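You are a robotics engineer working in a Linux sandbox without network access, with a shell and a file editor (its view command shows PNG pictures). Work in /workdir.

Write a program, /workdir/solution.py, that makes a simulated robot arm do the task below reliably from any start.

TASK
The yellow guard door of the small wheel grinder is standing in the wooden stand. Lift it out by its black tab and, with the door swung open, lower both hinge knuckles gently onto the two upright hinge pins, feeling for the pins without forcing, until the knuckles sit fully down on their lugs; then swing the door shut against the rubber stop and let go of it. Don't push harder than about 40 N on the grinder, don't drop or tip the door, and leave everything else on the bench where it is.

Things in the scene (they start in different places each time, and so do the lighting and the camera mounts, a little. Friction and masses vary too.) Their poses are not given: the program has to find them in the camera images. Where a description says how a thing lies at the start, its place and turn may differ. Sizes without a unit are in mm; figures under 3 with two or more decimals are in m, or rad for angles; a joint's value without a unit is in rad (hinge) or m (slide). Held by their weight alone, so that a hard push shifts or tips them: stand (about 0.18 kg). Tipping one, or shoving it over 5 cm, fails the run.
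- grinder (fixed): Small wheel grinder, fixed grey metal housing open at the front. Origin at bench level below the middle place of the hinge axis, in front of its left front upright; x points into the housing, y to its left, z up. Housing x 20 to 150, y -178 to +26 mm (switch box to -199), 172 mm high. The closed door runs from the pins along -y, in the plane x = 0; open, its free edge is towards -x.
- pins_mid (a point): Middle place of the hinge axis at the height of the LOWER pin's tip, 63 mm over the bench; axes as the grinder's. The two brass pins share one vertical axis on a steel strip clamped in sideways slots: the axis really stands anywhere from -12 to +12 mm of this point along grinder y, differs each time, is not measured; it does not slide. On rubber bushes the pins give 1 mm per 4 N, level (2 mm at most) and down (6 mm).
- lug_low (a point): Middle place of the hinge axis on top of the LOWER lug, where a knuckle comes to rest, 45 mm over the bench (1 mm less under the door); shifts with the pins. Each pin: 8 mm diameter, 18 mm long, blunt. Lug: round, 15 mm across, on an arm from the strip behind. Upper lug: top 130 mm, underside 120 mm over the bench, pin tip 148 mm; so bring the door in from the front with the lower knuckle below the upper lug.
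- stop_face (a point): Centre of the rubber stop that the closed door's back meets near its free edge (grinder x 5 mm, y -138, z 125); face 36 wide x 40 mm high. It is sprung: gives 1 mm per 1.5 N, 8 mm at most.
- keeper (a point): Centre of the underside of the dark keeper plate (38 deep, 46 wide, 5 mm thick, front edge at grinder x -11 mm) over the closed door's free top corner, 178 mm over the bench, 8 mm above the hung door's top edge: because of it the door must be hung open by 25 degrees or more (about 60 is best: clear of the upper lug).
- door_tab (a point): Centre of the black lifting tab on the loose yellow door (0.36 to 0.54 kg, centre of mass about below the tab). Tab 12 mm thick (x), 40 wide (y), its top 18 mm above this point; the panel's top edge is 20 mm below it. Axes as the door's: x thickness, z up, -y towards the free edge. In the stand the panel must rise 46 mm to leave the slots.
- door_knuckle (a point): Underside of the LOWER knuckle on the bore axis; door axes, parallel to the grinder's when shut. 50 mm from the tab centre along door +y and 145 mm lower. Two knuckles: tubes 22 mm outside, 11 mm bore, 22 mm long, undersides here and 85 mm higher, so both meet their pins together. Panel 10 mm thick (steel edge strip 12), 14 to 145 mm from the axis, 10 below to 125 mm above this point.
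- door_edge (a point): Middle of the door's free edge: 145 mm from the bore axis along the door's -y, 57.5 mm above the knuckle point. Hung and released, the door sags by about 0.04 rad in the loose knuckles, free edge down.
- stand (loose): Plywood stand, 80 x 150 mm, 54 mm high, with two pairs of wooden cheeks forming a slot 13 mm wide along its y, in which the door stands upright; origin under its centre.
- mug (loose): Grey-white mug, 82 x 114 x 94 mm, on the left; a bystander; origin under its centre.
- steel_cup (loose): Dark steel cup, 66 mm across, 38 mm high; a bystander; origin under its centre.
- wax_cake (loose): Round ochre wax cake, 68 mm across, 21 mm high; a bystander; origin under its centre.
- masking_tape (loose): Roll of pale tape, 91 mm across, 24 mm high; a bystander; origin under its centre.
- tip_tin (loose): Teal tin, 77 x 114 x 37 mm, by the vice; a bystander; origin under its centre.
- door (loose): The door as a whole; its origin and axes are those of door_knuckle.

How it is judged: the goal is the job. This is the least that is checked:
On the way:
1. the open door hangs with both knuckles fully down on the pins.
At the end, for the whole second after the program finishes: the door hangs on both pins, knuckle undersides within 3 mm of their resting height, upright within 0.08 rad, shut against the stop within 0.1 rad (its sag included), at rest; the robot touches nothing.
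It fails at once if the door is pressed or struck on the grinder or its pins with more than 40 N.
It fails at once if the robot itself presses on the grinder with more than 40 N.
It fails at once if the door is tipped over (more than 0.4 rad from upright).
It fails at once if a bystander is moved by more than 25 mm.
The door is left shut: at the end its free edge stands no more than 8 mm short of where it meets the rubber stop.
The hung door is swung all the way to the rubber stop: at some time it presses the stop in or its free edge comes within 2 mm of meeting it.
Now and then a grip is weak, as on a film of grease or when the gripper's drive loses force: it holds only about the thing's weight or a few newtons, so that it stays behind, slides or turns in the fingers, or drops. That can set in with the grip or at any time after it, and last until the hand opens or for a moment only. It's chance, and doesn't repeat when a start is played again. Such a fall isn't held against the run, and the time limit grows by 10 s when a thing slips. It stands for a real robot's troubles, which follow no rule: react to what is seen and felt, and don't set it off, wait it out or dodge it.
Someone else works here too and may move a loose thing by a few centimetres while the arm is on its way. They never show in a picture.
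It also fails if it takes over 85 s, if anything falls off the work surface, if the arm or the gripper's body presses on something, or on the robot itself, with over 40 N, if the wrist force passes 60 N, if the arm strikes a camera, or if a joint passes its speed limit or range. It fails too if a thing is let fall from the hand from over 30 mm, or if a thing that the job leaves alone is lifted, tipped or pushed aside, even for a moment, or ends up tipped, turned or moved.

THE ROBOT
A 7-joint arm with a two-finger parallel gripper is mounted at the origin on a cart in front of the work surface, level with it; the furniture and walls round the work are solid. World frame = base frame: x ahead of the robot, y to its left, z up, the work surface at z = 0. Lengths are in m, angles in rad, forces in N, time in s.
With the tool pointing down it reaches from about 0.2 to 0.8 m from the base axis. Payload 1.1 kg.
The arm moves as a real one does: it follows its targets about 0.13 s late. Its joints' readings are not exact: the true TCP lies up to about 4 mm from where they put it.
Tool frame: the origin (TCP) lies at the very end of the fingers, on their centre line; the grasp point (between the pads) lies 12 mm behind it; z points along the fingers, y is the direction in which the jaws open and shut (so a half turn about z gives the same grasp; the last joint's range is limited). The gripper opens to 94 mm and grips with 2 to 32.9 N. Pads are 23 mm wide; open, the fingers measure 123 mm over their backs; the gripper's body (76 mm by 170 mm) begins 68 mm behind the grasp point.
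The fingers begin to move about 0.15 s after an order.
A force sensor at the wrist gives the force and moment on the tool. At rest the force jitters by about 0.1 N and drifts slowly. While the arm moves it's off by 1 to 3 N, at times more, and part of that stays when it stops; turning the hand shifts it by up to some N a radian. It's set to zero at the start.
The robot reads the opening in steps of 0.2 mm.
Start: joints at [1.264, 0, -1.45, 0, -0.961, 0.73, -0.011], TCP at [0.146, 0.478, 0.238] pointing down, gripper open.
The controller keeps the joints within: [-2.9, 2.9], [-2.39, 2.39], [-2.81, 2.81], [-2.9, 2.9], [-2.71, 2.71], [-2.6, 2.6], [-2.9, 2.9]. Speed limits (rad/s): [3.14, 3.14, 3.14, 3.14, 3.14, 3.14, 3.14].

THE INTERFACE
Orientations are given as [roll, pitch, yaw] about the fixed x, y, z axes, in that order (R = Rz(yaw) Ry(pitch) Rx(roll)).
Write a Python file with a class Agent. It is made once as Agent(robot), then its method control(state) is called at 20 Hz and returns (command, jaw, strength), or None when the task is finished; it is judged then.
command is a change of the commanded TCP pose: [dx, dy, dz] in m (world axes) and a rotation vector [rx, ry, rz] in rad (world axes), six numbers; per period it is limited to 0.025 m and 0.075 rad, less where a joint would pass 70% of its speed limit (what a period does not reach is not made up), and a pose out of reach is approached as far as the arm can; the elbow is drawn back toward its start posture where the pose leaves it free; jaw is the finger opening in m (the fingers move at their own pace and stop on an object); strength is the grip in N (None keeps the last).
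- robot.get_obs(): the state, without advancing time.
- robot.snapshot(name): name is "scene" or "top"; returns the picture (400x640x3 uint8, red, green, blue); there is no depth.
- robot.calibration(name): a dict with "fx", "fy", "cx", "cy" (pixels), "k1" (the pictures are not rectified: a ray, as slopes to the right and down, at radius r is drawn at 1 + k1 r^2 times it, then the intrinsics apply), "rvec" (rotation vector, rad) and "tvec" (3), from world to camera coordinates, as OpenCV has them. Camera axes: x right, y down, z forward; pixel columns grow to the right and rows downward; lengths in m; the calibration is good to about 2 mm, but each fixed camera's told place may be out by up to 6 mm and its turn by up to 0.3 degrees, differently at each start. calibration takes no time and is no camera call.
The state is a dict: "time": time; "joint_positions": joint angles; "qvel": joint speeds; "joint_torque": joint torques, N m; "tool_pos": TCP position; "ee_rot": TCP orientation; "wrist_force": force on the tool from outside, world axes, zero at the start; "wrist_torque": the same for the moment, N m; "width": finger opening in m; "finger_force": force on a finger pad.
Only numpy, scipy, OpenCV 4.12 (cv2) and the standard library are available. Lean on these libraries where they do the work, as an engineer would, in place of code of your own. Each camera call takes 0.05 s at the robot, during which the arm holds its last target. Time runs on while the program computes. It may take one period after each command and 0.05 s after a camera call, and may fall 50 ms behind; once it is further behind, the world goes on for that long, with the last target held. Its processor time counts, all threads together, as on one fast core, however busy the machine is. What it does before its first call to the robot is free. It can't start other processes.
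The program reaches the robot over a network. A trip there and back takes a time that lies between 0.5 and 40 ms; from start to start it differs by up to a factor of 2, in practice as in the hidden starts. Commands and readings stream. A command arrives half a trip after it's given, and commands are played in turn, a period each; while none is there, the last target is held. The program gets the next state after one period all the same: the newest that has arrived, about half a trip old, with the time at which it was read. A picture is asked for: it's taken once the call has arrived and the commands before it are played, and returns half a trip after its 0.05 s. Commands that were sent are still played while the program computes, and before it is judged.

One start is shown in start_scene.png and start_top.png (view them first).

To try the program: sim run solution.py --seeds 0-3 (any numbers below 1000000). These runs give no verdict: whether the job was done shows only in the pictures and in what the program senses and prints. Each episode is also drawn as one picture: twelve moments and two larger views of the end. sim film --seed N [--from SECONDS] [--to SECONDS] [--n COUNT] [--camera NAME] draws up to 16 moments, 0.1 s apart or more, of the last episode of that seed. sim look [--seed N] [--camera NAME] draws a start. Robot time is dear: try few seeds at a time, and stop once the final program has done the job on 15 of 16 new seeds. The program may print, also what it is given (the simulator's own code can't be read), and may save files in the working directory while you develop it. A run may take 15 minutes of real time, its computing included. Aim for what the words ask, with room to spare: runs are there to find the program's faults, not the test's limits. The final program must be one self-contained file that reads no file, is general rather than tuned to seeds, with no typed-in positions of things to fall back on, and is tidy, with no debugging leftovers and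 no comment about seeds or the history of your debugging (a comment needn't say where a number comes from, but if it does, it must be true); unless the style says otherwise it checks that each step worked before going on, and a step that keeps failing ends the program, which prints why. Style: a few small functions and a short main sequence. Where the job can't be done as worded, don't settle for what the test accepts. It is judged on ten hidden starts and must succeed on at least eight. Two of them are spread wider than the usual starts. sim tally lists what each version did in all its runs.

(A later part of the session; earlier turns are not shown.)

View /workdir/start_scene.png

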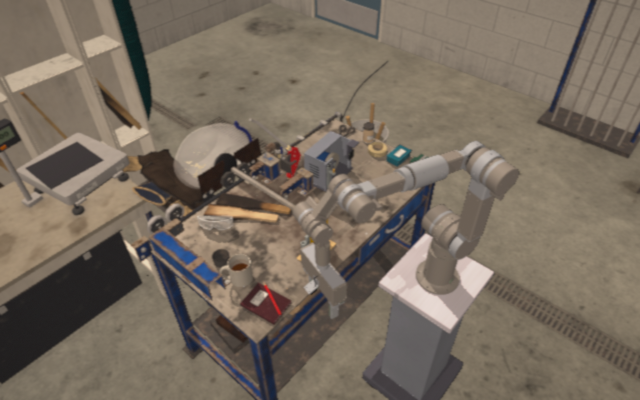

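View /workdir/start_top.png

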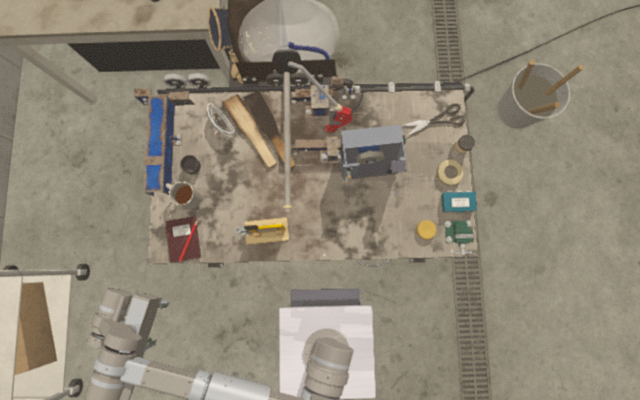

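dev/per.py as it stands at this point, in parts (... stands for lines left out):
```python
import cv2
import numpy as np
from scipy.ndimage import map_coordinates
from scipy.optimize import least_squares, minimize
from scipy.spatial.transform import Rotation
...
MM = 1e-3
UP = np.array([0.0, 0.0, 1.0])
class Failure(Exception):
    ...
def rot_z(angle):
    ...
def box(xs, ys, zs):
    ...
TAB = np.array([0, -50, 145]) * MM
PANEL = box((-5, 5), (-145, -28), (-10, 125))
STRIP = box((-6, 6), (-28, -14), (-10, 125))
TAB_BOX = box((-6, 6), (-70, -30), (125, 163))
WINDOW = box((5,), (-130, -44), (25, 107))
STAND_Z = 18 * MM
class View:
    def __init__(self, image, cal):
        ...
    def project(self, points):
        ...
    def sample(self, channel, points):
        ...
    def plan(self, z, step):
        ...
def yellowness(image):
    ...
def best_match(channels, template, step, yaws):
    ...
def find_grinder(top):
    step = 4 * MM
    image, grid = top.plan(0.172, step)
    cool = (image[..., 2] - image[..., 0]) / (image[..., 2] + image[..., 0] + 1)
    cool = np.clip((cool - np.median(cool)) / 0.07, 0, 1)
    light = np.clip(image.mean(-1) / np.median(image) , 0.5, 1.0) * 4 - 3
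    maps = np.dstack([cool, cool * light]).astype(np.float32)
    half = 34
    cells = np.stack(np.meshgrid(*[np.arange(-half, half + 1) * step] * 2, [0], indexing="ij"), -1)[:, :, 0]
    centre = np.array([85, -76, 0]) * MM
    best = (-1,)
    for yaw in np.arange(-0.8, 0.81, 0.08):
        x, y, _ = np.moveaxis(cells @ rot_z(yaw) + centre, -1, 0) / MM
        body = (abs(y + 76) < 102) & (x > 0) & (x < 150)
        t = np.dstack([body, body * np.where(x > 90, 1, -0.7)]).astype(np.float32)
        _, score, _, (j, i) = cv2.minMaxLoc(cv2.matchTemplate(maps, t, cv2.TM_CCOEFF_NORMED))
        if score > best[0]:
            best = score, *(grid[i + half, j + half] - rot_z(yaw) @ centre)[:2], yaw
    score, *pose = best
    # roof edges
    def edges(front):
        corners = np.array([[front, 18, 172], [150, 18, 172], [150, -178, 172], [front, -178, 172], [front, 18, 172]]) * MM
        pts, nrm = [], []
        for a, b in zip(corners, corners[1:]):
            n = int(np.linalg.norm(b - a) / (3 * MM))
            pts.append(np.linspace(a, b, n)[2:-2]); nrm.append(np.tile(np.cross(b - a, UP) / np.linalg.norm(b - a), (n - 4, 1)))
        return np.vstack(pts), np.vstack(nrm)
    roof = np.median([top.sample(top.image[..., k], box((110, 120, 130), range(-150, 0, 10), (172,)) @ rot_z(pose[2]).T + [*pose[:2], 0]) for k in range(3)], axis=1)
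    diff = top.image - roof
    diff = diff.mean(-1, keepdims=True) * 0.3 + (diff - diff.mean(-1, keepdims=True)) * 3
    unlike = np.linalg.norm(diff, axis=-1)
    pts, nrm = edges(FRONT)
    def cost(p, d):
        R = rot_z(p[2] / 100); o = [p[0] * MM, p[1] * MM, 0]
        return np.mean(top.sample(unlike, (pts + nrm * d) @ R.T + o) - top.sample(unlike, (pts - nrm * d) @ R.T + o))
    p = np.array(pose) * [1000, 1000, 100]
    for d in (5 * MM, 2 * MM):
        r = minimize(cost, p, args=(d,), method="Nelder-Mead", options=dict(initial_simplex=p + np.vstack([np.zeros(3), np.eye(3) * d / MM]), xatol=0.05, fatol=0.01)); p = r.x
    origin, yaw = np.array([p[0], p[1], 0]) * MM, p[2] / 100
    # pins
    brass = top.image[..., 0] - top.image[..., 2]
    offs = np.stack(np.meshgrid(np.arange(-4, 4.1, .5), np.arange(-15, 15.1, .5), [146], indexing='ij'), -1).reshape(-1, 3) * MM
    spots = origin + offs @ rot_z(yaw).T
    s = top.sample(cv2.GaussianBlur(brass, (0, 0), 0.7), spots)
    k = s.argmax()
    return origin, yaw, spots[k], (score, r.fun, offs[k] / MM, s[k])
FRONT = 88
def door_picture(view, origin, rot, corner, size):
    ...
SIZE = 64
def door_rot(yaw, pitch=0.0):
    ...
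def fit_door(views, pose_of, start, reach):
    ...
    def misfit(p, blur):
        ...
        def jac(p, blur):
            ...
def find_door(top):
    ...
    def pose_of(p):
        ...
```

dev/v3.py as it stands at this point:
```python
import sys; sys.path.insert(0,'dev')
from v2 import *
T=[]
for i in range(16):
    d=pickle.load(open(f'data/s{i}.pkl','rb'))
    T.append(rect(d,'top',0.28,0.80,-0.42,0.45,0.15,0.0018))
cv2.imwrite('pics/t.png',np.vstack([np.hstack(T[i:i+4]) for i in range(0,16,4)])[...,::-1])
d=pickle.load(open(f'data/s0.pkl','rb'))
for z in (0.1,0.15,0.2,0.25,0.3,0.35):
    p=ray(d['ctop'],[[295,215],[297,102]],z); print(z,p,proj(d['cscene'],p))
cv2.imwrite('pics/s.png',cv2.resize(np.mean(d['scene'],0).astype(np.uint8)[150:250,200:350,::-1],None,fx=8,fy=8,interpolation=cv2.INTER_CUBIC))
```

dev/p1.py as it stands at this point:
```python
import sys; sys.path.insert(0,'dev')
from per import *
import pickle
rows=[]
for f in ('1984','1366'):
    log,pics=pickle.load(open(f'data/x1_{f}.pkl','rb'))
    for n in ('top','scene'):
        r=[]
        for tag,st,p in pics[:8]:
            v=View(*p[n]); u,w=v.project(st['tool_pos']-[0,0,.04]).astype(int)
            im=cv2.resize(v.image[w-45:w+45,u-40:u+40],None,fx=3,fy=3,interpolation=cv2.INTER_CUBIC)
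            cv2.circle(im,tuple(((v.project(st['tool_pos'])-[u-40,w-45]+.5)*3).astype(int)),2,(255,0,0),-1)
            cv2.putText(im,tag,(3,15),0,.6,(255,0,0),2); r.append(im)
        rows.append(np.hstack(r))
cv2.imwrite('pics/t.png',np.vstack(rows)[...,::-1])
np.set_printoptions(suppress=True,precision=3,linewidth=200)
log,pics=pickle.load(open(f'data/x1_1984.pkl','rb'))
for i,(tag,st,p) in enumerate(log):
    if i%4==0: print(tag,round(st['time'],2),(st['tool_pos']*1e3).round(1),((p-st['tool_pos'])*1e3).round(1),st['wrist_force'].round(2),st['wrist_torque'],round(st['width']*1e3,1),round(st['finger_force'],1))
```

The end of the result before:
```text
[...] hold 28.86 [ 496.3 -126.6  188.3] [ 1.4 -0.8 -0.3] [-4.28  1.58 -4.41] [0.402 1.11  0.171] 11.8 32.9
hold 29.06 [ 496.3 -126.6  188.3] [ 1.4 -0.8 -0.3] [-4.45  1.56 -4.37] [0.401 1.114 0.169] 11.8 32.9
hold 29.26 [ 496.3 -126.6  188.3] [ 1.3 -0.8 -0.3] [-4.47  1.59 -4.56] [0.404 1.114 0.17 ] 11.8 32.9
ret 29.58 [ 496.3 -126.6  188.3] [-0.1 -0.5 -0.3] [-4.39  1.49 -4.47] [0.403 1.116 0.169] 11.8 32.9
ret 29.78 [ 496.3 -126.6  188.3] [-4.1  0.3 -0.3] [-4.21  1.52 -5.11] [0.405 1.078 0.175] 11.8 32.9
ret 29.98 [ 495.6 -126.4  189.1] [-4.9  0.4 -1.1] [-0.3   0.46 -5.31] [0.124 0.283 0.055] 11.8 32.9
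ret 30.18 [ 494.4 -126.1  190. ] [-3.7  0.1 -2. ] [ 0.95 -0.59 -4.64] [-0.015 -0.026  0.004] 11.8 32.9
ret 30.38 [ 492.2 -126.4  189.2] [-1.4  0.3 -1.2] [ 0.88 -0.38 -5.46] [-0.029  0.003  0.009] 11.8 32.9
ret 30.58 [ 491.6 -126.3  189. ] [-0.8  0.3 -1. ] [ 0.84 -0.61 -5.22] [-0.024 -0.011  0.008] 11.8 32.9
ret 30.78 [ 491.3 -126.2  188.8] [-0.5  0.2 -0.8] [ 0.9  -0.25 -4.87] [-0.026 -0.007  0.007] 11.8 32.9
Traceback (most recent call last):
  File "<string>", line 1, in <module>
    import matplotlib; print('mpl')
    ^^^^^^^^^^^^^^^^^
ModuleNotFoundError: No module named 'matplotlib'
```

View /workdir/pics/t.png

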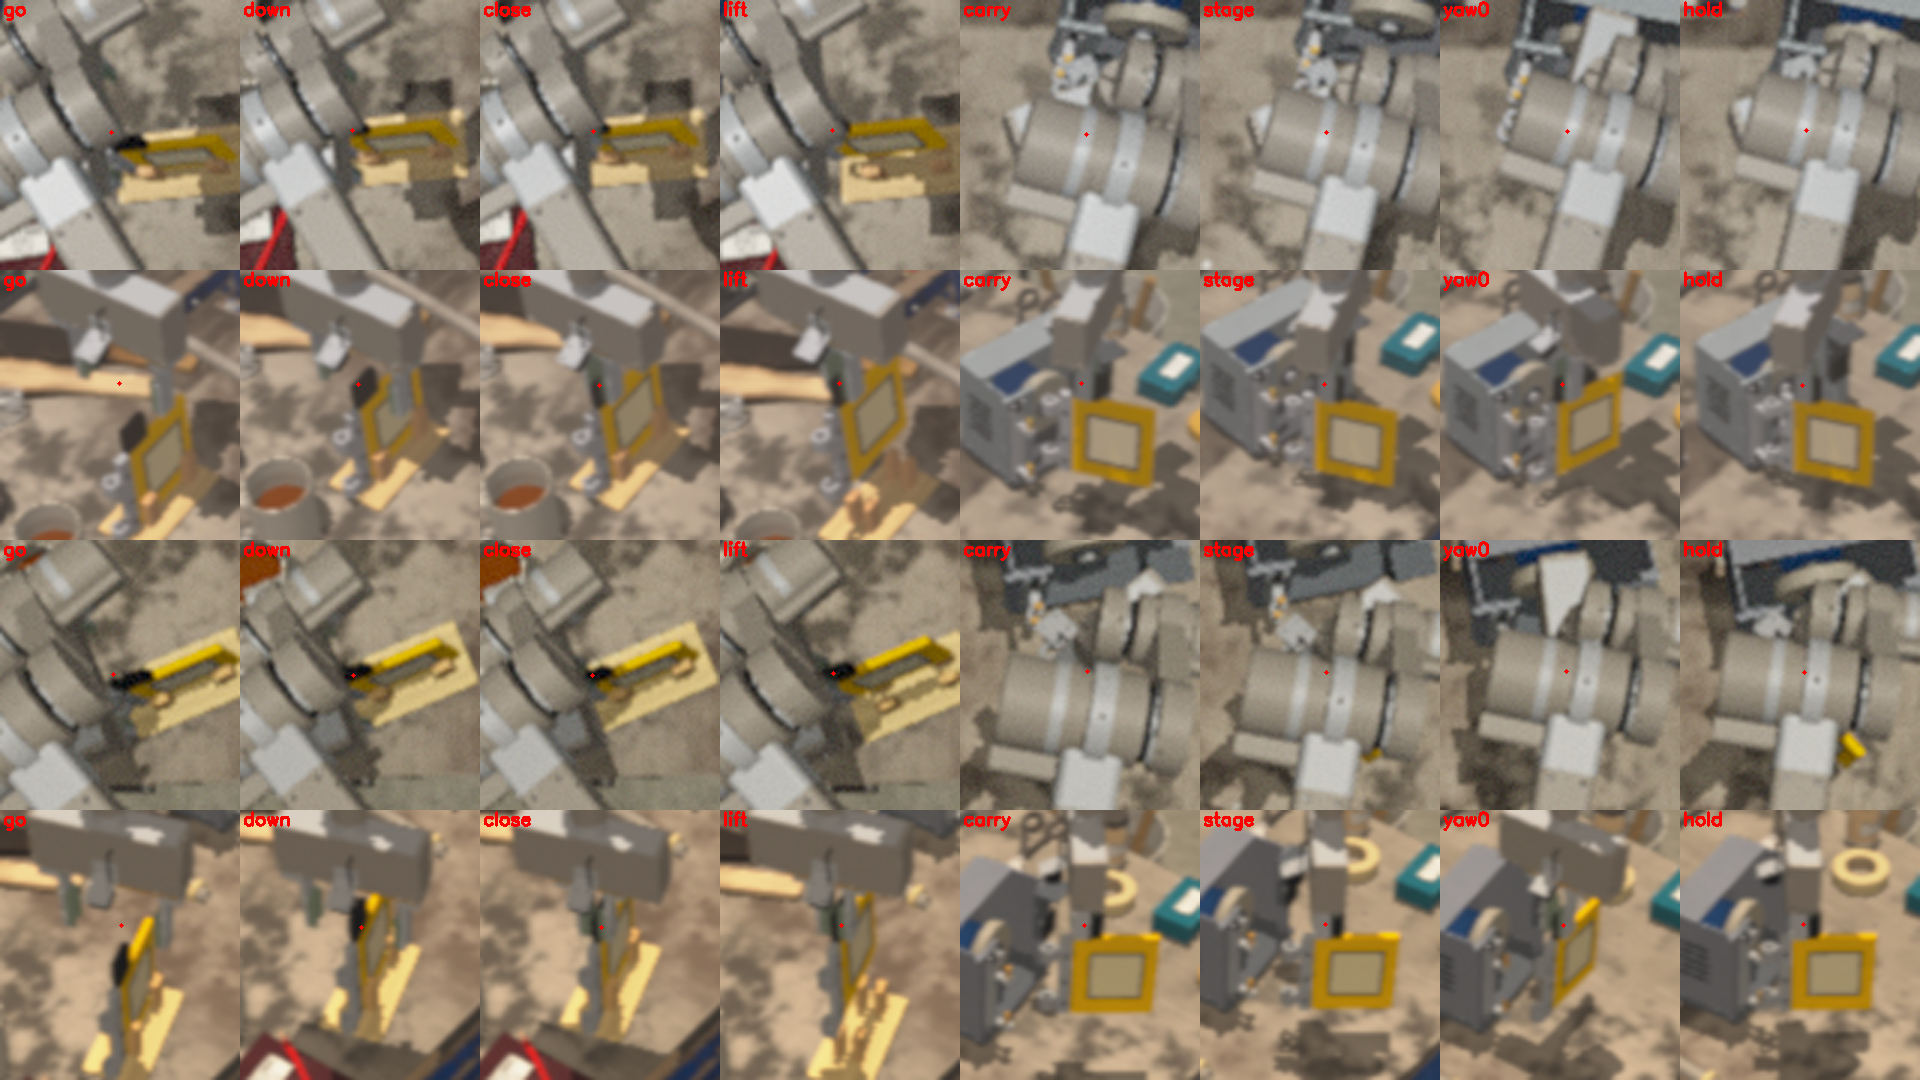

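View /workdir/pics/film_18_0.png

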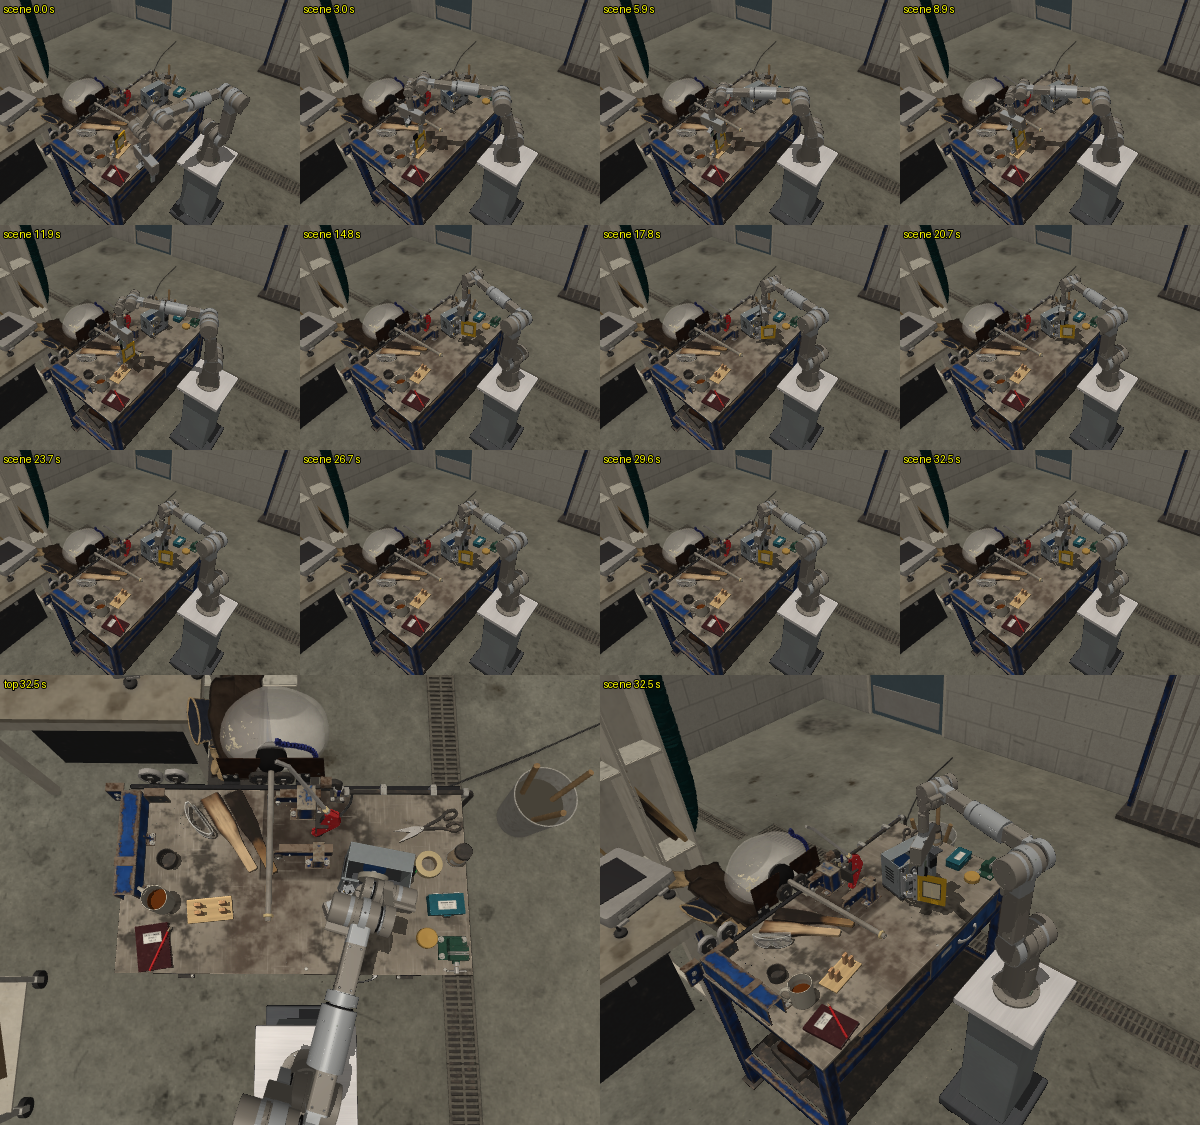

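```bash
cd /workdir; cat > solution.py <<'E'
"""Hang the grinder's guard door on its hinge pins and swing it shut.

The top camera finds the door, the grinder and its pins to within about a centimetre. The pins are
then located by touching them lightly with the knuckles, which also takes out the errors of the
camera, of the arm and of the grasp.
"""
import cv2
import numpy as np
from scipy.ndimage import map_coordinates
from scipy.optimize import least_squares, minimize
from scipy.spatial.transform import Rotation

MM = 1e-3
PERIOD = 0.05
UP = np.array([0.0, 0.0, 1.0])


def box(xs, ys, zs):
    """All the points with the given coordinates, which are in mm."""
    return np.array([[x, y, z] for x in xs for y in ys for z in zs]) * MM


# The door, in its own frame (origin under the lower knuckle).
PANEL = box((-5, 5), (-145, -28), (-10, 125))  # the yellow part
WINDOW = box((5,), (-130, -44), (18, 104))
TAB = box((-6, 6), (-70, -30), (125, 163))
GRIP = np.array([0, -50, 135]) * MM  # where the finger tips hold the tab
KNUCKLE_IN_STAND = 18 * MM
KNUCKLE_ON_BENCH = 10 * MM

# The grinder, in its own frame.
ROOF = box((89, 150), (-178, 18), (172,))
PIN_TIP = 63 * MM
PIN_LENGTH = 18 * MM
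UPPER_PIN_TIP = 148 * MM
TOUCHING = 15 * MM  # between the axes of a knuckle and a pin that touch side by side
HANG_OPEN = np.radians(60)


class Failure(Exception):
    """A step did not work."""


def turn(yaw):
    return Rotation.from_euler("z", yaw).as_matrix()


def heading(yaw):
    return np.array([np.cos(yaw), np.sin(yaw), 0.0])


def at_height(point, z):
    return np.array([point[0], point[1], z])


# ---------------------------------------------------------------- seeing

class View:
    """A picture together with its camera's calibration."""

    def __init__(self, image, cal):
        self.image, self.cal = image.astype(np.float32), cal
        self.eye = -cv2.Rodrigues(cal["rvec"])[0].T @ cal["tvec"]
        self.matrix = np.array([[cal["fx"], 0, cal["cx"]], [0, cal["fy"], cal["cy"]], [0, 0, 1]])
        self.lens = np.array([cal["k1"], 0, 0, 0])

    def project(self, points):
        pixels = cv2.projectPoints(points.reshape(-1, 3), self.cal["rvec"], self.cal["tvec"],
                                   self.matrix, self.lens)[0]
        return pixels.reshape(*points.shape[:-1], 2)

    def unproject(self, pixel, z):
        slope = cv2.undistortPoints(np.array([[pixel]], float), self.matrix, self.lens).ravel()
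        ray = np.append(slope, 1) @ cv2.Rodrigues(self.cal["rvec"])[0]
        return self.eye + ray * (z - self.eye[2]) / ray[2]

    def plan(self, z, step):
        """The picture of the arm's working area redrawn on a level plane, and each cell's place."""
        xs, ys = np.arange(0.25, 0.85, step), np.arange(-0.52, 0.52, step)
        cells = np.stack(np.meshgrid(xs, ys, [z], indexing="ij"), -1)[:, :, 0]
        return cv2.remap(self.image, self.project(cells).astype(np.float32), None, cv2.INTER_LINEAR), cells


def sample(channel, pixels):
    return map_coordinates(channel, [pixels[..., 1], pixels[..., 0]], order=1, mode="nearest")


def outline(view, corners, count=12):
    """Pixels round a convex body's silhouette, their inward normals and the edge length of each."""
    hull = cv2.convexHull(view.project(corners).astype(np.float32))[:, 0].astype(float)
    sides = np.roll(hull, -1, axis=0) - hull
    lengths = np.linalg.norm(sides, axis=1) + 1e-9
    pixels = hull[:, None] + sides[:, None] * ((np.arange(count) + 0.5) / count)[:, None]
    normals = sides[:, ::-1] * [-1, 1] / lengths[:, None]
    return pixels.reshape(-1, 2), normals.repeat(count, axis=0), lengths.repeat(count) / count


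def contrast(channel, edges, shift=0.0, gap=0.9):
    """How far the channel steps up across the edges, summed along them."""
    pixels, normals, weights = edges
    return (sample(channel, pixels + shift + gap * normals) - sample(channel, pixels + shift - gap * normals)) @ weights


def maximise(score, start, steps):
    simplex = np.vstack([np.zeros(len(steps)), np.eye(len(steps))])
    best = minimize(lambda p: -score(start + p * steps), simplex[0], method="Nelder-Mead",
                    options={"initial_simplex": simplex, "xatol": 0.03, "fatol": np.inf})
    return start + best.x * steps, -best.fun


def spot_grinder(top):
    """Rough x, y and yaw of the grinder: a bluish patch on the bench, light behind and dark in front."""
    step, half, middle = 5 * MM, 27, np.array([85, -76, 0]) * MM
    image, cells = top.plan(ROOF[0, 2], step)
    blue = (image[..., 2] - image[..., 0]) / (image[..., 2] + image[..., 0] + 1)
    blue = np.clip((blue - np.median(blue)) / 0.07, 0, 1)
    light = np.clip(image.mean(-1) / np.median(image), 0.5, 1) * 4 - 3
    seen = np.dstack([blue, blue * light])
    patch = np.stack(np.meshgrid(*[np.arange(-half, half + 1) * step] * 2, [0], indexing="ij"), -1)[:, :, 0]
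    matches = []
    for yaw in np.arange(-0.8, 0.81, 0.08):
        x, y, _ = np.moveaxis(patch @ turn(yaw) + middle, -1, 0) / MM
        body = (x > 0) & (x < 150) & (y > -178) & (y < 26)
        template = np.dstack([body, body * np.where(x > 89, 1, -0.7)]).astype(np.float32)
        _, score, _, (j, i) = cv2.minMaxLoc(cv2.matchTemplate(seen, template, cv2.TM_CCOEFF_NORMED))
        matches.append((score, *(cells[i + half, j + half] - turn(yaw) @ middle)[:2], yaw))
    score, *pose = max(matches)
    if score < 0.45:
        raise Failure("the grinder is not to be seen")
    return np.array(pose)


def find_hinge(top):
    """The hinge axis at bench level and the grinder's yaw, from its roof and its upper brass pin."""
    def placed(points, pose):
        return points @ turn(pose[2]).T + at_height(pose, 0)

    pose = spot_grinder(top)
    patch = top.project(placed(box((110, 120, 130), range(-150, 0, 10), (172,)), pose))
    change = top.image - [np.median(sample(channel, patch)) for channel in cv2.split(top.image)]
    grey = change.mean(-1, keepdims=True)
    roof_like = -np.linalg.norm(0.3 * grey + 3 * (change - grey), axis=-1)
    for gap in (2.0, 0.7):
        pose, _ = maximise(lambda p: contrast(roof_like, outline(top, placed(ROOF, p), 50), gap=gap),
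                           pose, gap * np.array([3 * MM, 3 * MM, 0.03]))
    slot = placed(box((1,), np.arange(-14, 14.1, 0.5), (UPPER_PIN_TIP / MM,)), pose)
    brass = cv2.GaussianBlur(top.image[..., 0] - top.image[..., 2], (0, 0), 0.7)
    return at_height(slot[sample(brass, top.project(slot)).argmax()], 0), pose[2]


def yellowness(image):
    red, green, blue = cv2.split(image)
    return np.clip(((green - blue) / (green + 10) - 0.35) / 0.4, 0, 1) * np.clip((green / (red + 1) - 0.55) / 0.1, 0, 1)


def door_edges(view, grip, yaw, pitch=0.0):
    """The borders of the door's yellow paint in a picture, with the door's grip point at `grip`."""
    rot = Rotation.from_euler("xz", [pitch, yaw]).as_matrix()
    near_face = [np.sign((view.eye - grip) @ rot[:, 0]), 1, 1]
    panel, window, tab = (outline(view, (part - GRIP) @ rot.T + grip) for part in (PANEL, WINDOW * near_face, TAB))
    return (np.vstack([panel[0], window[0], tab[0]]), np.vstack([panel[1], -window[1], -tab[1]]),
            np.hstack([panel[2], window[2], tab[2]]))


def match_door(view, edges_at, angles, reach):
    """Best angle and pixel shift (up to `reach`) of the door's edges, and the edge length that fits."""
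    yellow = yellowness(view.image)
    shifts = np.stack(np.meshgrid(*[np.arange(-reach, reach + 1, 1.5)] * 2), -1).reshape(-1, 1, 2)
    scores = np.array([contrast(yellow, edges_at(angle), shifts, gap=1.5) for angle in angles])
    i, j = np.unravel_index(scores.argmax(), scores.shape)
    best, score = maximise(lambda p: contrast(yellow, edges_at(p[0]), p[1:]),
                           np.append(angles[i], shifts[j]), np.array([0.04, 1, 1]))
    return best[0], best[1:], score


def track_door(view, grip, yaw, spread=0.3, reach=18):
    """Grip point, yaw and fitting edge length of an upright door near a guess."""
    for yaws, reach in ((yaw + np.arange(-spread, spread + 0.01, 0.15), reach), (None, 1.5)):
        yaws = [yaw] if yaws is None else yaws
        yaw, shift, score = match_door(view, lambda a: door_edges(view, grip, a), yaws, reach)
        grip = view.unproject(view.project(grip) + shift, grip[2])
    return grip, yaw, score


def find_door(top):
    """Grip point and yaw of the door in its stand, starting from the strongest yellow on the bench."""
    height = KNUCKLE_IN_STAND + GRIP[2]
    image, cells = top.plan(height, 4 * MM)
    paint = cv2.GaussianBlur(yellowness(image) ** 4, (0, 0), 2)
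    _, _, _, (j, i) = cv2.minMaxLoc(paint)
    return track_door(top, cells[i, j] + [0, 0.05, 0], 0.0, spread=1.05, reach=24)
E
cat > dev/t3.py <<'E'
import sys,time; sys.path.insert(0,'.')
from solution import *
import pickle
np.set_printoptions(suppress=True,precision=4,linewidth=200)
def draw(v,e,sh=0,k=6,hw=(20,32)):
    u,w=(e[0]+sh).mean(0).astype(int); a,b=hw
    im=cv2.resize(v.image[w-a:w+a,u-b:u+b].astype(np.uint8),None,fx=k,fy=k,interpolation=cv2.INTER_CUBIC)
    for p in e[0]+sh: cv2.circle(im,tuple(((p-[u-b,w-a]+.5)*k).astype(int)),1,(0,0,255),-1)
    return im
if __name__=='__main__':
  T=[]
  for i in range(16):
    d=pickle.load(open(f'data/s{i}.pkl','rb')); top=View(d['top'][0],d['ctop'])
    t=time.time(); h=find_hinge(top); t1=time.time(); g,y,s=find_door(top); t2=time.time()
    g2,y2,_=find_door(View(d['top'][1],d['ctop'])); h2=find_hinge(View(d['top'][1],d['ctop']))
    print(i,h[0],round(h[1],3),(h2[0]-h[0])*1e3,round(h2[1]-h[1],3),g,round(y,3),round(s),(g2-g)*1e3,round(y2-y,3),round(t1-t,2),round(t2-t1,2))
    T.append(draw(top,door_edges(top,g,y)))
  cv2.imwrite('pics/t.png',np.vstack([np.hstack(T[i:i+4]) for i in range(0,16,4)])[...,::-1])
  S=[]
  for f in ('1984','1366'):
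    log,pics=pickle.load(open(f'data/x1_{f}.pkl','rb'))
    for k,(tag,st,p) in enumerate(pics):
        yaw=st['ee_rot'][2]+np.pi/2; g=st['tool_pos'].copy()
        if k==0: g[2]=.153
        if k<4:
            for n in p:
                v=View(*p[n]); g2,y2,s=track_door(v,g,yaw); print(tag,n,(g2-g)*1e3,round(y2-yaw,3),round(s))
        else:
            v=View(*p['scene']); a,sh,s=match_door(v,lambda a:door_edges(v,g,yaw,a),np.arange(-.3,.31,.1),9); print(tag,round(a,3),sh,round(s),st['ee_rot'])
            if k in(4,5,7): S.append(draw(v,door_edges(v,g,yaw,a),sh,10,(28,28)))
  cv2.imwrite('pics/s.png',np.vstack([np.hstack(S[:3]),np.hstack(S[3:])])[...,::-1])
E
python3 dev/t3.py
```

View /workdir/pics/t.png

View /workdir/pics/s.png

```text
0 [ 0.5577 -0.1141  0.    ] -0.198 [-0.0942 -0.2294  0.    ] -0.0 [0.5243 0.3442 0.153 ] 0.041 66 [0.4032 1.296  0.    ] -0.006 2.3 1.05
1 [ 0.5405 -0.044   0.    ] 0.182 [-0.131  -0.0824  0.    ] 0.002 [0.4157 0.3477 0.153 ] 0.343 65 [0.6204 0.4047 0.    ] -0.015 0.25 0.6
2 [ 0.5325 -0.1131  0.    ] -0.163 [ 0.1623 -0.1123  0.    ] -0.001 [0.4799 0.3537 0.153 ] 0.09 58 [0.0909 1.1049 0.    ] -0.012 0.34 1.11
3 [ 0.5155 -0.1384  0.    ] 0.037 [-0.1859 -0.1626  0.    ] 0.002 [0.398  0.3302 0.153 ] 0.28 51 [-0.0507 -0.3347  0.    ] 0.001 0.32 0.67
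4 [ 0.5674 -0.0887  0.    ] -0.172 [0.0763 0.0495 0.    ] -0.0 [0.4445 0.3024 0.153 ] -0.004 58 [ 0.309  -0.0412  0.    ] -0.006 0.28 0.67
5 [ 0.5615 -0.0707  0.    ] -0.089 [ 0.0482 -0.4248  0.    ] -0.001 [0.5188 0.3502 0.153 ] -0.504 50 [-5.4698  0.7694  0.    ] 0.072 0.26 0.79
6 [ 0.5487 -0.1018  0.    ] -0.047 [-0.1771 -0.2664  0.    ] 0.002 [0.4483 0.2786 0.153 ] 0.201 41 [0.2196 4.6727 0.    ] -0.016 0.66 0.41
7 [ 0.554  -0.0551  0.    ] -0.109 [-0.1191 -0.1534  0.    ] 0.001 [0.4885 0.26   0.153 ] -0.095 56 [-5.1649  7.0209  0.    ] 0.084 0.24 0.53
8 [ 0.5289 -0.0371  0.    ] 0.122 [-0.2499  0.3059  0.    ] 0.002 [0.5516 0.2619 0.153 ] -0.329 61 [0.005  0.9963 0.    ] 0.005 0.27 0.54
9 [ 0.5752 -0.1106  0.    ] 0.112 [ 0.0344 -0.0999  0.    ] -0.0 [0.6012 0.306  0.153 ] -0.232 67 [1.1606 2.6098 0.    ] -0.008 0.27 0.49
10 [ 0.5746 -0.1252  0.    ] -0.144 [-0.0577 -0.1735  0.    ] 0.001 [0.4457 0.2203 0.153 ] -0.438 48 [-0.026  -0.0571  0.    ] -0.0 0.27 0.49
11 [ 0.5078 -0.1047  0.    ] -0.187 [0.1305 0.051  0.    ] -0.002 [0.4798 0.3419 0.153 ] 0.261 64 [ 0.0983 -0.9198  0.    ] -0.0 0.26 0.53
12 [ 0.5251 -0.046   0.    ] -0.131 [ 0.0321 -0.1452  0.    ] -0.001 [0.4102 0.3192 0.153 ] 0.312 55 [-0.396   0.0109  0.    ] 0.006 0.26 0.55
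13 [ 0.5729 -0.0633  0.    ] -0.094 [-0.3137 -2.718   0.    ] -0.001 [0.5714 0.3491 0.153 ] 0.426 53 [ 0.4284 -0.0427  0.    ] -0.006 0.47 0.87
14 [ 0.5197 -0.037   0.    ] -0.185 [-0.043  -0.1616  0.    ] -0.0 [0.5509 0.3211 0.153 ] 0.356 74 [ 3.638  -8.5555  0.    ] -0.013 0.28 0.69
15 [ 0.5573 -0.0549  0.    ] -0.185 [0.1972 0.1741 0.    ] -0.002 [0.4789 0.2891 0.153 ] 0.257 44 [ 0.0008 -0.5198  0.    ] 0.002 0.24 0.44
go top [3.9408 0.2962 0.    ] -0.066 63
go scene [-19.6748  -2.0219   0.    ] 0.147 51
down top [ 2.7939 -0.7222  0.    ] -0.055 59
down scene [-16.2445   0.4755  -0.    ] 0.059 45
close top [ 0.1831  5.0009 -0.    ] 0.008 58
close scene [-19.6179  -4.7081  -0.    ] 0.169 50
lift top [2.9371 4.6225 0.    ] -0.031 78
lift scene [-19.5386  -3.6032   0.    ] 0.163 68
carry -0.0 [2.8475 3.0901] 89 [ 3.1413  0.0022 -2.8191]
stage 0.011 [1.5811 2.6787] 93 [-3.1407  0.0017 -2.8194]
yaw0 -0.002 [1.26   2.9006] 67 [-3.141   0.0002 -1.8691]
hold 0.002 [2.7606 2.9456] 94 [ 3.1382 -0.0041 -2.8181]
hold 0.002 [2.7515 2.9789] 93 [ 3.1396 -0.0022 -2.8182]
go top [3.2515 0.7495 0.    ] -0.057 65
go scene [ 19.0623 -28.8776   0.    ] -0.015 57
down top [ 3.207 -0.096  0.   ] -0.058 64
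down scene [10.108  -8.7657  0.    ] -0.024 44
close top [-3.8613  0.8422 -0.    ] 0.004 56
close scene [  0.9106 -12.0856  -0.    ] 0.134 21
lift top [-1.8036 -0.0219 -0.    ] -0.027 74
lift scene [ 14.3179 -29.0091  -0.    ] 0.005 35
carry 0.001 [0.2769 1.9151] 98 [-3.1414  0.0016 -2.4389]
stage 0.019 [0.6232 1.417 ] 99 [-3.1411  0.0018 -2.439 ]
yaw0 0.044 [ 3.0229 -3.6958] 50 [-3.1408  0.0021 -1.4886]
hold 0.011 [0.7382 1.5133] 104 [ 3.1382 -0.0017 -2.4382]
hold -0.009 [0.279  1.7545] 105 [ 3.1382 -0.0017 -2.4381]
```

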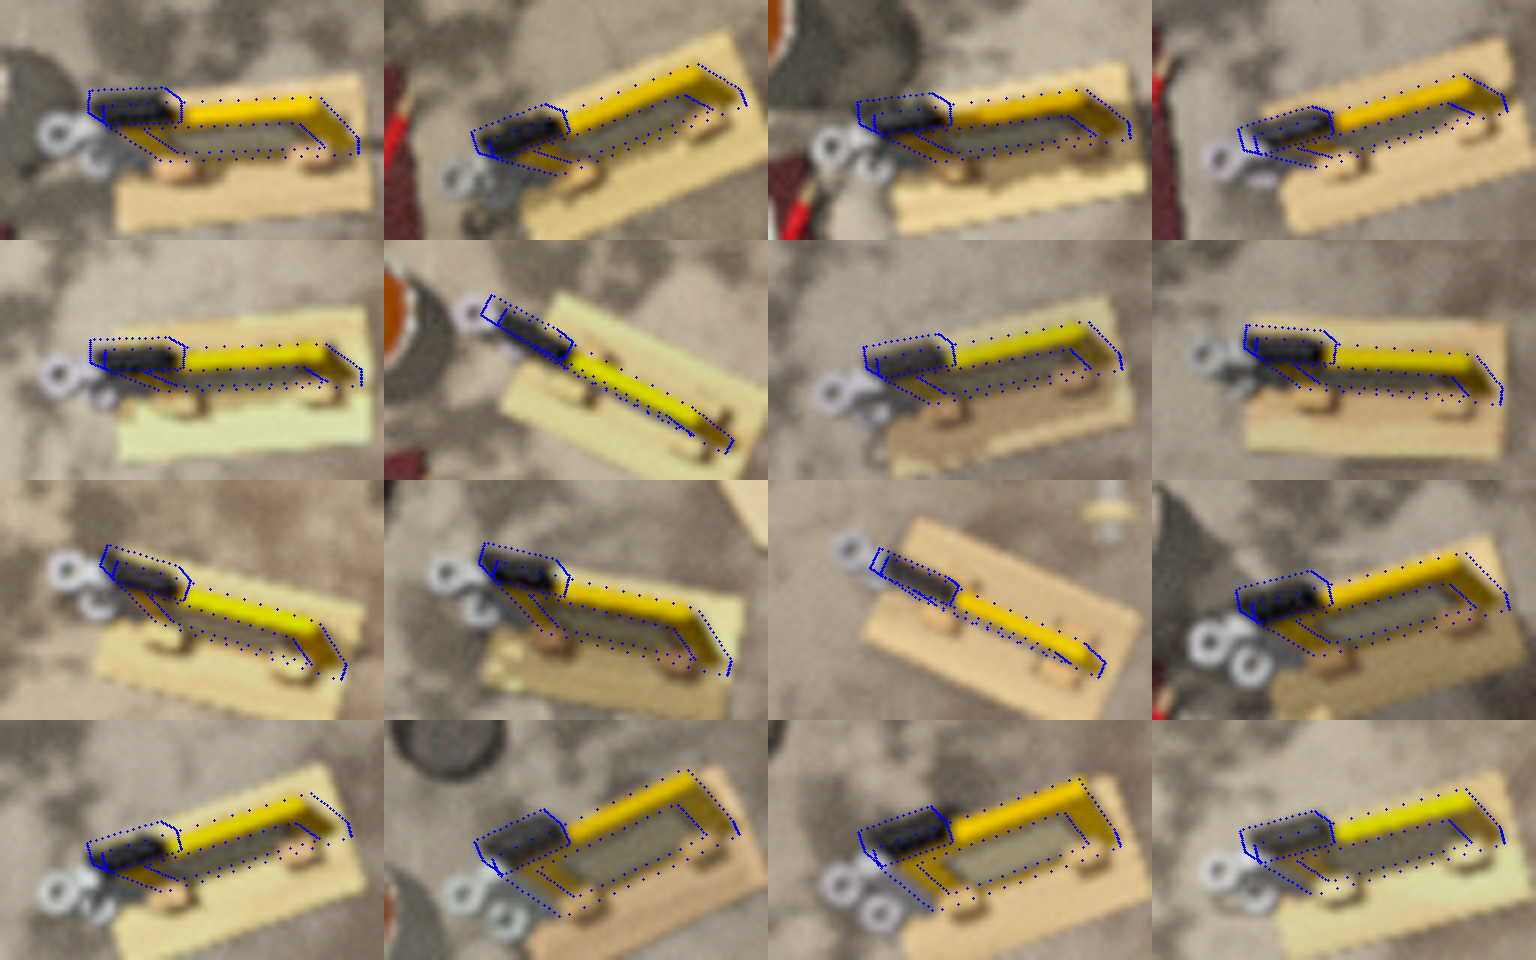

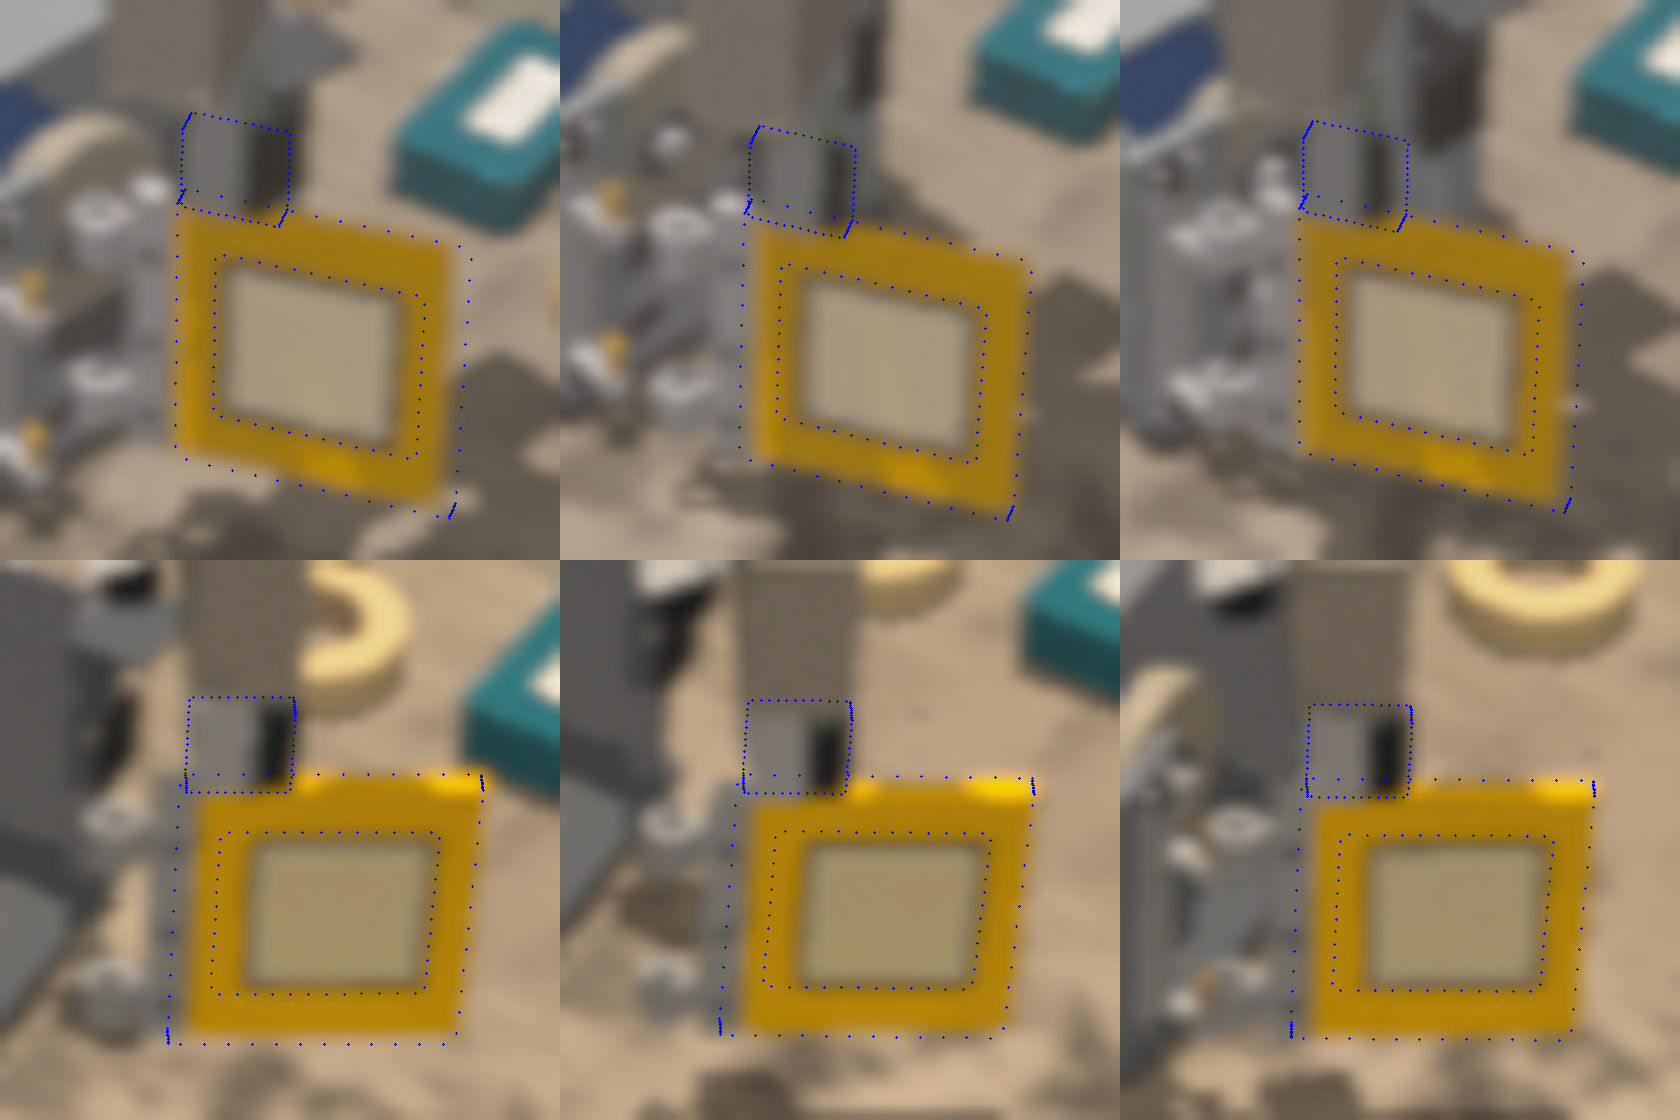

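```bash
cd /workdir; python3 - <<'E'
s=open('solution.py').read()
a=s.index('class View'); b=s.index('    def plan')
s=s[:a]+'''class View:
    """A picture together with its camera's calibration."""

    def __init__(self, image, cal):
        self.image = image.astype(np.float32)
        self.rot = cv2.Rodrigues(cal["rvec"])[0]
        self.eye = -self.rot.T @ cal["tvec"]
        self.focal, self.centre, self.k1 = np.array([cal["fx"], cal["fy"]]), np.array([cal["cx"], cal["cy"]]), cal["k1"]

    def project(self, points):
        local = (points - self.eye) @ self.rot.T
        slope = local[..., :2] / local[..., 2:]
        return slope * (1 + self.k1 * (slope ** 2).sum(-1, keepdims=True)) * self.focal + self.centre

    def unproject(self, pixel, z):
        """The point at height z that is drawn at a pixel."""
        return at_height(least_squares(lambda xy: self.project(at_height(xy, z)) - pixel, [0.5, 0]).x, z)

'''+s[b:]
s=s.replace("(green + 10) - 0.35) / 0.4, 0, 1)","(green + 10) - 0.3) / 0.55, 0, 1)")
open('solution.py','w').write(s)
E
cat > dev/t4.py <<'E'
import sys,time; sys.path.insert(0,'.')
from solution import *
import pickle
np.set_printoptions(suppress=True,precision=2,linewidth=200)
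for f in ('1984','1366'):
    log,pics=pickle.load(open(f'data/x1_{f}.pkl','rb'))
    for k in (4,5,7):
        tag,st,p=pics[k]; yaw=st['ee_rot'][2]+np.pi/2; g=st['tool_pos'].copy()
        v=View(*p['scene']); a,sh,s=match_door(v,lambda a:door_edges(v,g,yaw,a),[0],9); Y=yellowness(v.image)
        def prof(P):
            return sample(Y,v.project((P-GRIP)@turn(yaw).T+g)+sh).mean(0)
        ys=np.arange(-160,-10,.25); zs=np.arange(-25,150,.25)
        py=prof(np.array([[[-5,y,z] for y in ys] for z in range(35,90,3)])*MM)
        pz=prof(np.array([[[-5,y,z] for z in zs] for y in range(-115,-80,3)])*MM)
        cy=ys[np.nonzero(np.diff(py>py.max()/2))[0]]; cz=zs[np.nonzero(np.diff(pz>pz.max()/2))[0]]
        print(cy-cy[0]-145,cz-cz[0]-10,py.max())
E
python3 dev/t4.py
```

```text
[-145.   -130.75  -51.    -37.5 ] [-10.    11.5   99.75 124.  ] 0.9033415
[-145. -130.  -50.  -37.] [-10.    12.   100.75 126.75] 0.8821684
[-145.   -130.    -50.25  -37.25] [-10.   12.5 102.  127.5] 0.8863976
[-145.   -130.5   -56.    -37.25] [-10.    13.75  95.   124.5 ] 1.0
[-145.   -130.75  -56.25  -37.  ] [-10.    12.75  94.5  123.25] 1.0
[-145.   -130.75  -55.75  -37.25] [-10.    15.25  97.75 126.75] 1.0
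```

```bash
cd /workdir; sed -i 's/(-145, -28), (-10, 125))  #/(-145, -36), (-10, 125))  #/; s/(-130, -44), (18, 104)/(-129, -52), (14, 99)/' solution.py; python3 dev/t3.py
```

View /workdir/pics/t.png

```text
0 [ 0.5577 -0.1141  0.    ] -0.198 [-0.0942 -0.2294  0.    ] -0.0 [0.5228 0.3471 0.153 ] 0.073 70 [-0.5006 -0.3236  0.    ] 0.009 0.32 0.44
1 [ 0.5405 -0.044   0.    ] 0.182 [-0.131  -0.0824  0.    ] 0.002 [0.4142 0.3497 0.153 ] 0.368 68 [0.1617 0.1453 0.    ] -0.004 0.24 0.46
2 [ 0.5325 -0.1131  0.    ] -0.163 [ 0.1623 -0.1123  0.    ] -0.001 [0.4777 0.356  0.153 ] 0.127 59 [-0.0668  0.8355  0.    ] 0.001 0.21 0.55
3 [ 0.5155 -0.1384  0.    ] 0.037 [-0.1859 -0.1626  0.    ] 0.002 [0.4004 0.3295 0.153 ] 0.25 57 [ 0.1392 -0.7849  0.    ] 0.001 0.31 0.8
4 [ 0.5674 -0.0887  0.    ] -0.172 [0.0763 0.0495 0.    ] -0.0 [0.4428 0.3069 0.153 ] 0.031 60 [-0.0576 -0.4071  0.    ] -0.001 0.26 0.57
5 [ 0.5615 -0.0707  0.    ] -0.089 [ 0.0482 -0.4248  0.    ] -0.001 [0.5141 0.3511 0.153 ] -0.44 51 [ 0.2644 -0.1208  0.    ] -0.004 0.23 0.59
6 [ 0.5487 -0.1018  0.    ] -0.047 [-0.1771 -0.2664  0.    ] 0.002 [0.4463 0.2833 0.153 ] 0.226 41 [-0.7495 -0.6452  0.    ] 0.012 0.22 0.52
7 [ 0.554  -0.0551  0.    ] -0.109 [-0.1191 -0.1534  0.    ] 0.001 [0.4881 0.2655 0.153 ] -0.071 60 [ 0.0051 -0.5598  0.    ] -0.001 0.21 0.53
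8 [ 0.5289 -0.0371  0.    ] 0.122 [-0.2499  0.3059  0.    ] 0.002 [0.5518 0.2664 0.153 ] -0.296 64 [-0.6664  0.0258  0.    ] 0.005 0.27 0.52
9 [ 0.5752 -0.1106  0.    ] 0.112 [ 0.0344 -0.0999  0.    ] -0.0 [0.6021 0.3121 0.153 ] -0.209 70 [-0.0264  0.1312  0.    ] 0.0 0.26 0.5
10 [ 0.5746 -0.1252  0.    ] -0.144 [-0.0577 -0.1735  0.    ] 0.001 [0.445  0.2185 0.153 ] -0.44 44 [-0.0159  0.0566  0.    ] -0.0 0.19 0.42
11 [ 0.5078 -0.1047  0.    ] -0.187 [0.1305 0.051  0.    ] -0.002 [0.4779 0.3474 0.153 ] 0.281 72 [-0.024  -0.8218  0.    ] 0.001 0.19 0.39
12 [ 0.5251 -0.046   0.    ] -0.131 [ 0.0321 -0.1452  0.    ] -0.001 [0.4072 0.3266 0.153 ] 0.332 58 [-0.0558 -0.0966  0.    ] 0.0 0.26 0.64
13 [ 0.5729 -0.0633  0.    ] -0.094 [-0.3137 -2.718   0.    ] -0.001 [0.5727 0.3488 0.153 ] 0.407 56 [0.2708 0.7955 0.    ] -0.005 0.27 0.62
14 [ 0.5197 -0.037   0.    ] -0.185 [-0.043  -0.1616  0.    ] -0.0 [0.552  0.3206 0.153 ] 0.348 85 [-0.0852 -0.0351  0.    ] 0.002 0.25 0.46
15 [ 0.5573 -0.0549  0.    ] -0.185 [0.1972 0.1741 0.    ] -0.002 [0.4803 0.2893 0.153 ] 0.238 42 [ 0.1673 -0.2082  0.    ] -0.008 0.25 0.5
go top [2.3467 3.7825 0.    ] -0.03 65
go scene [-14.7892   4.5767   0.    ] 0.027 50
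down top [1.7382 3.9588 0.    ] -0.022 63
down scene [-16.0221  -0.0449   0.    ] 0.067 42
close top [2.3241 4.1777 0.    ] -0.017 58
close scene [-16.6307   0.034    0.    ] 0.086 42
lift top [2.1901 4.5425 0.    ] -0.014 77
lift scene [-14.9842  -0.6691   0.    ] 0.083 63
carry 0.013 [1.4265 1.9457] 98 [ 3.1413  0.0022 -2.8191]
stage 0.009 [1.396  2.1203] 101 [-3.1407  0.0017 -2.8194]
yaw0 -0.013 [0.8348 2.605 ] 72 [-3.141   0.0002 -1.8691]
hold -0.001 [1.3312 2.2221] 99 [ 3.1382 -0.0041 -2.8181]
hold 0.001 [1.3602 2.2322] 98 [ 3.1396 -0.0022 -2.8182]
go top [1.5581 3.3546 0.    ] -0.028 68
go scene [ 7.7491 -0.9275  0.    ] -0.002 61
down top [1.38   2.5876 0.    ] -0.026 66
down scene [ 7.8788 -2.0566  0.    ] -0.002 45
close top [-1.2536  0.4185  0.    ] -0.025 59
close scene [ 4.4058 -3.2997  0.    ] 0.011 19
lift top [-1.9476  0.7783  0.    ] -0.02 81
lift scene [ 0.7826 -9.9248  0.    ] 0.104 34
carry 0.004 [0.6591 1.1066] 131 [-3.1414  0.0016 -2.4389]
stage 0.002 [0.6372 1.2564] 127 [-3.1411  0.0018 -2.439 ]
yaw0 0.037 [-0.4577 -0.8362] 52 [-3.1408  0.0021 -1.4886]
hold -0.0 [0.7275 1.1968] 133 [ 3.1382 -0.0017 -2.4382]
hold 0.0 [0.7219 1.2103] 134 [ 3.1382 -0.0017 -2.4381]
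```

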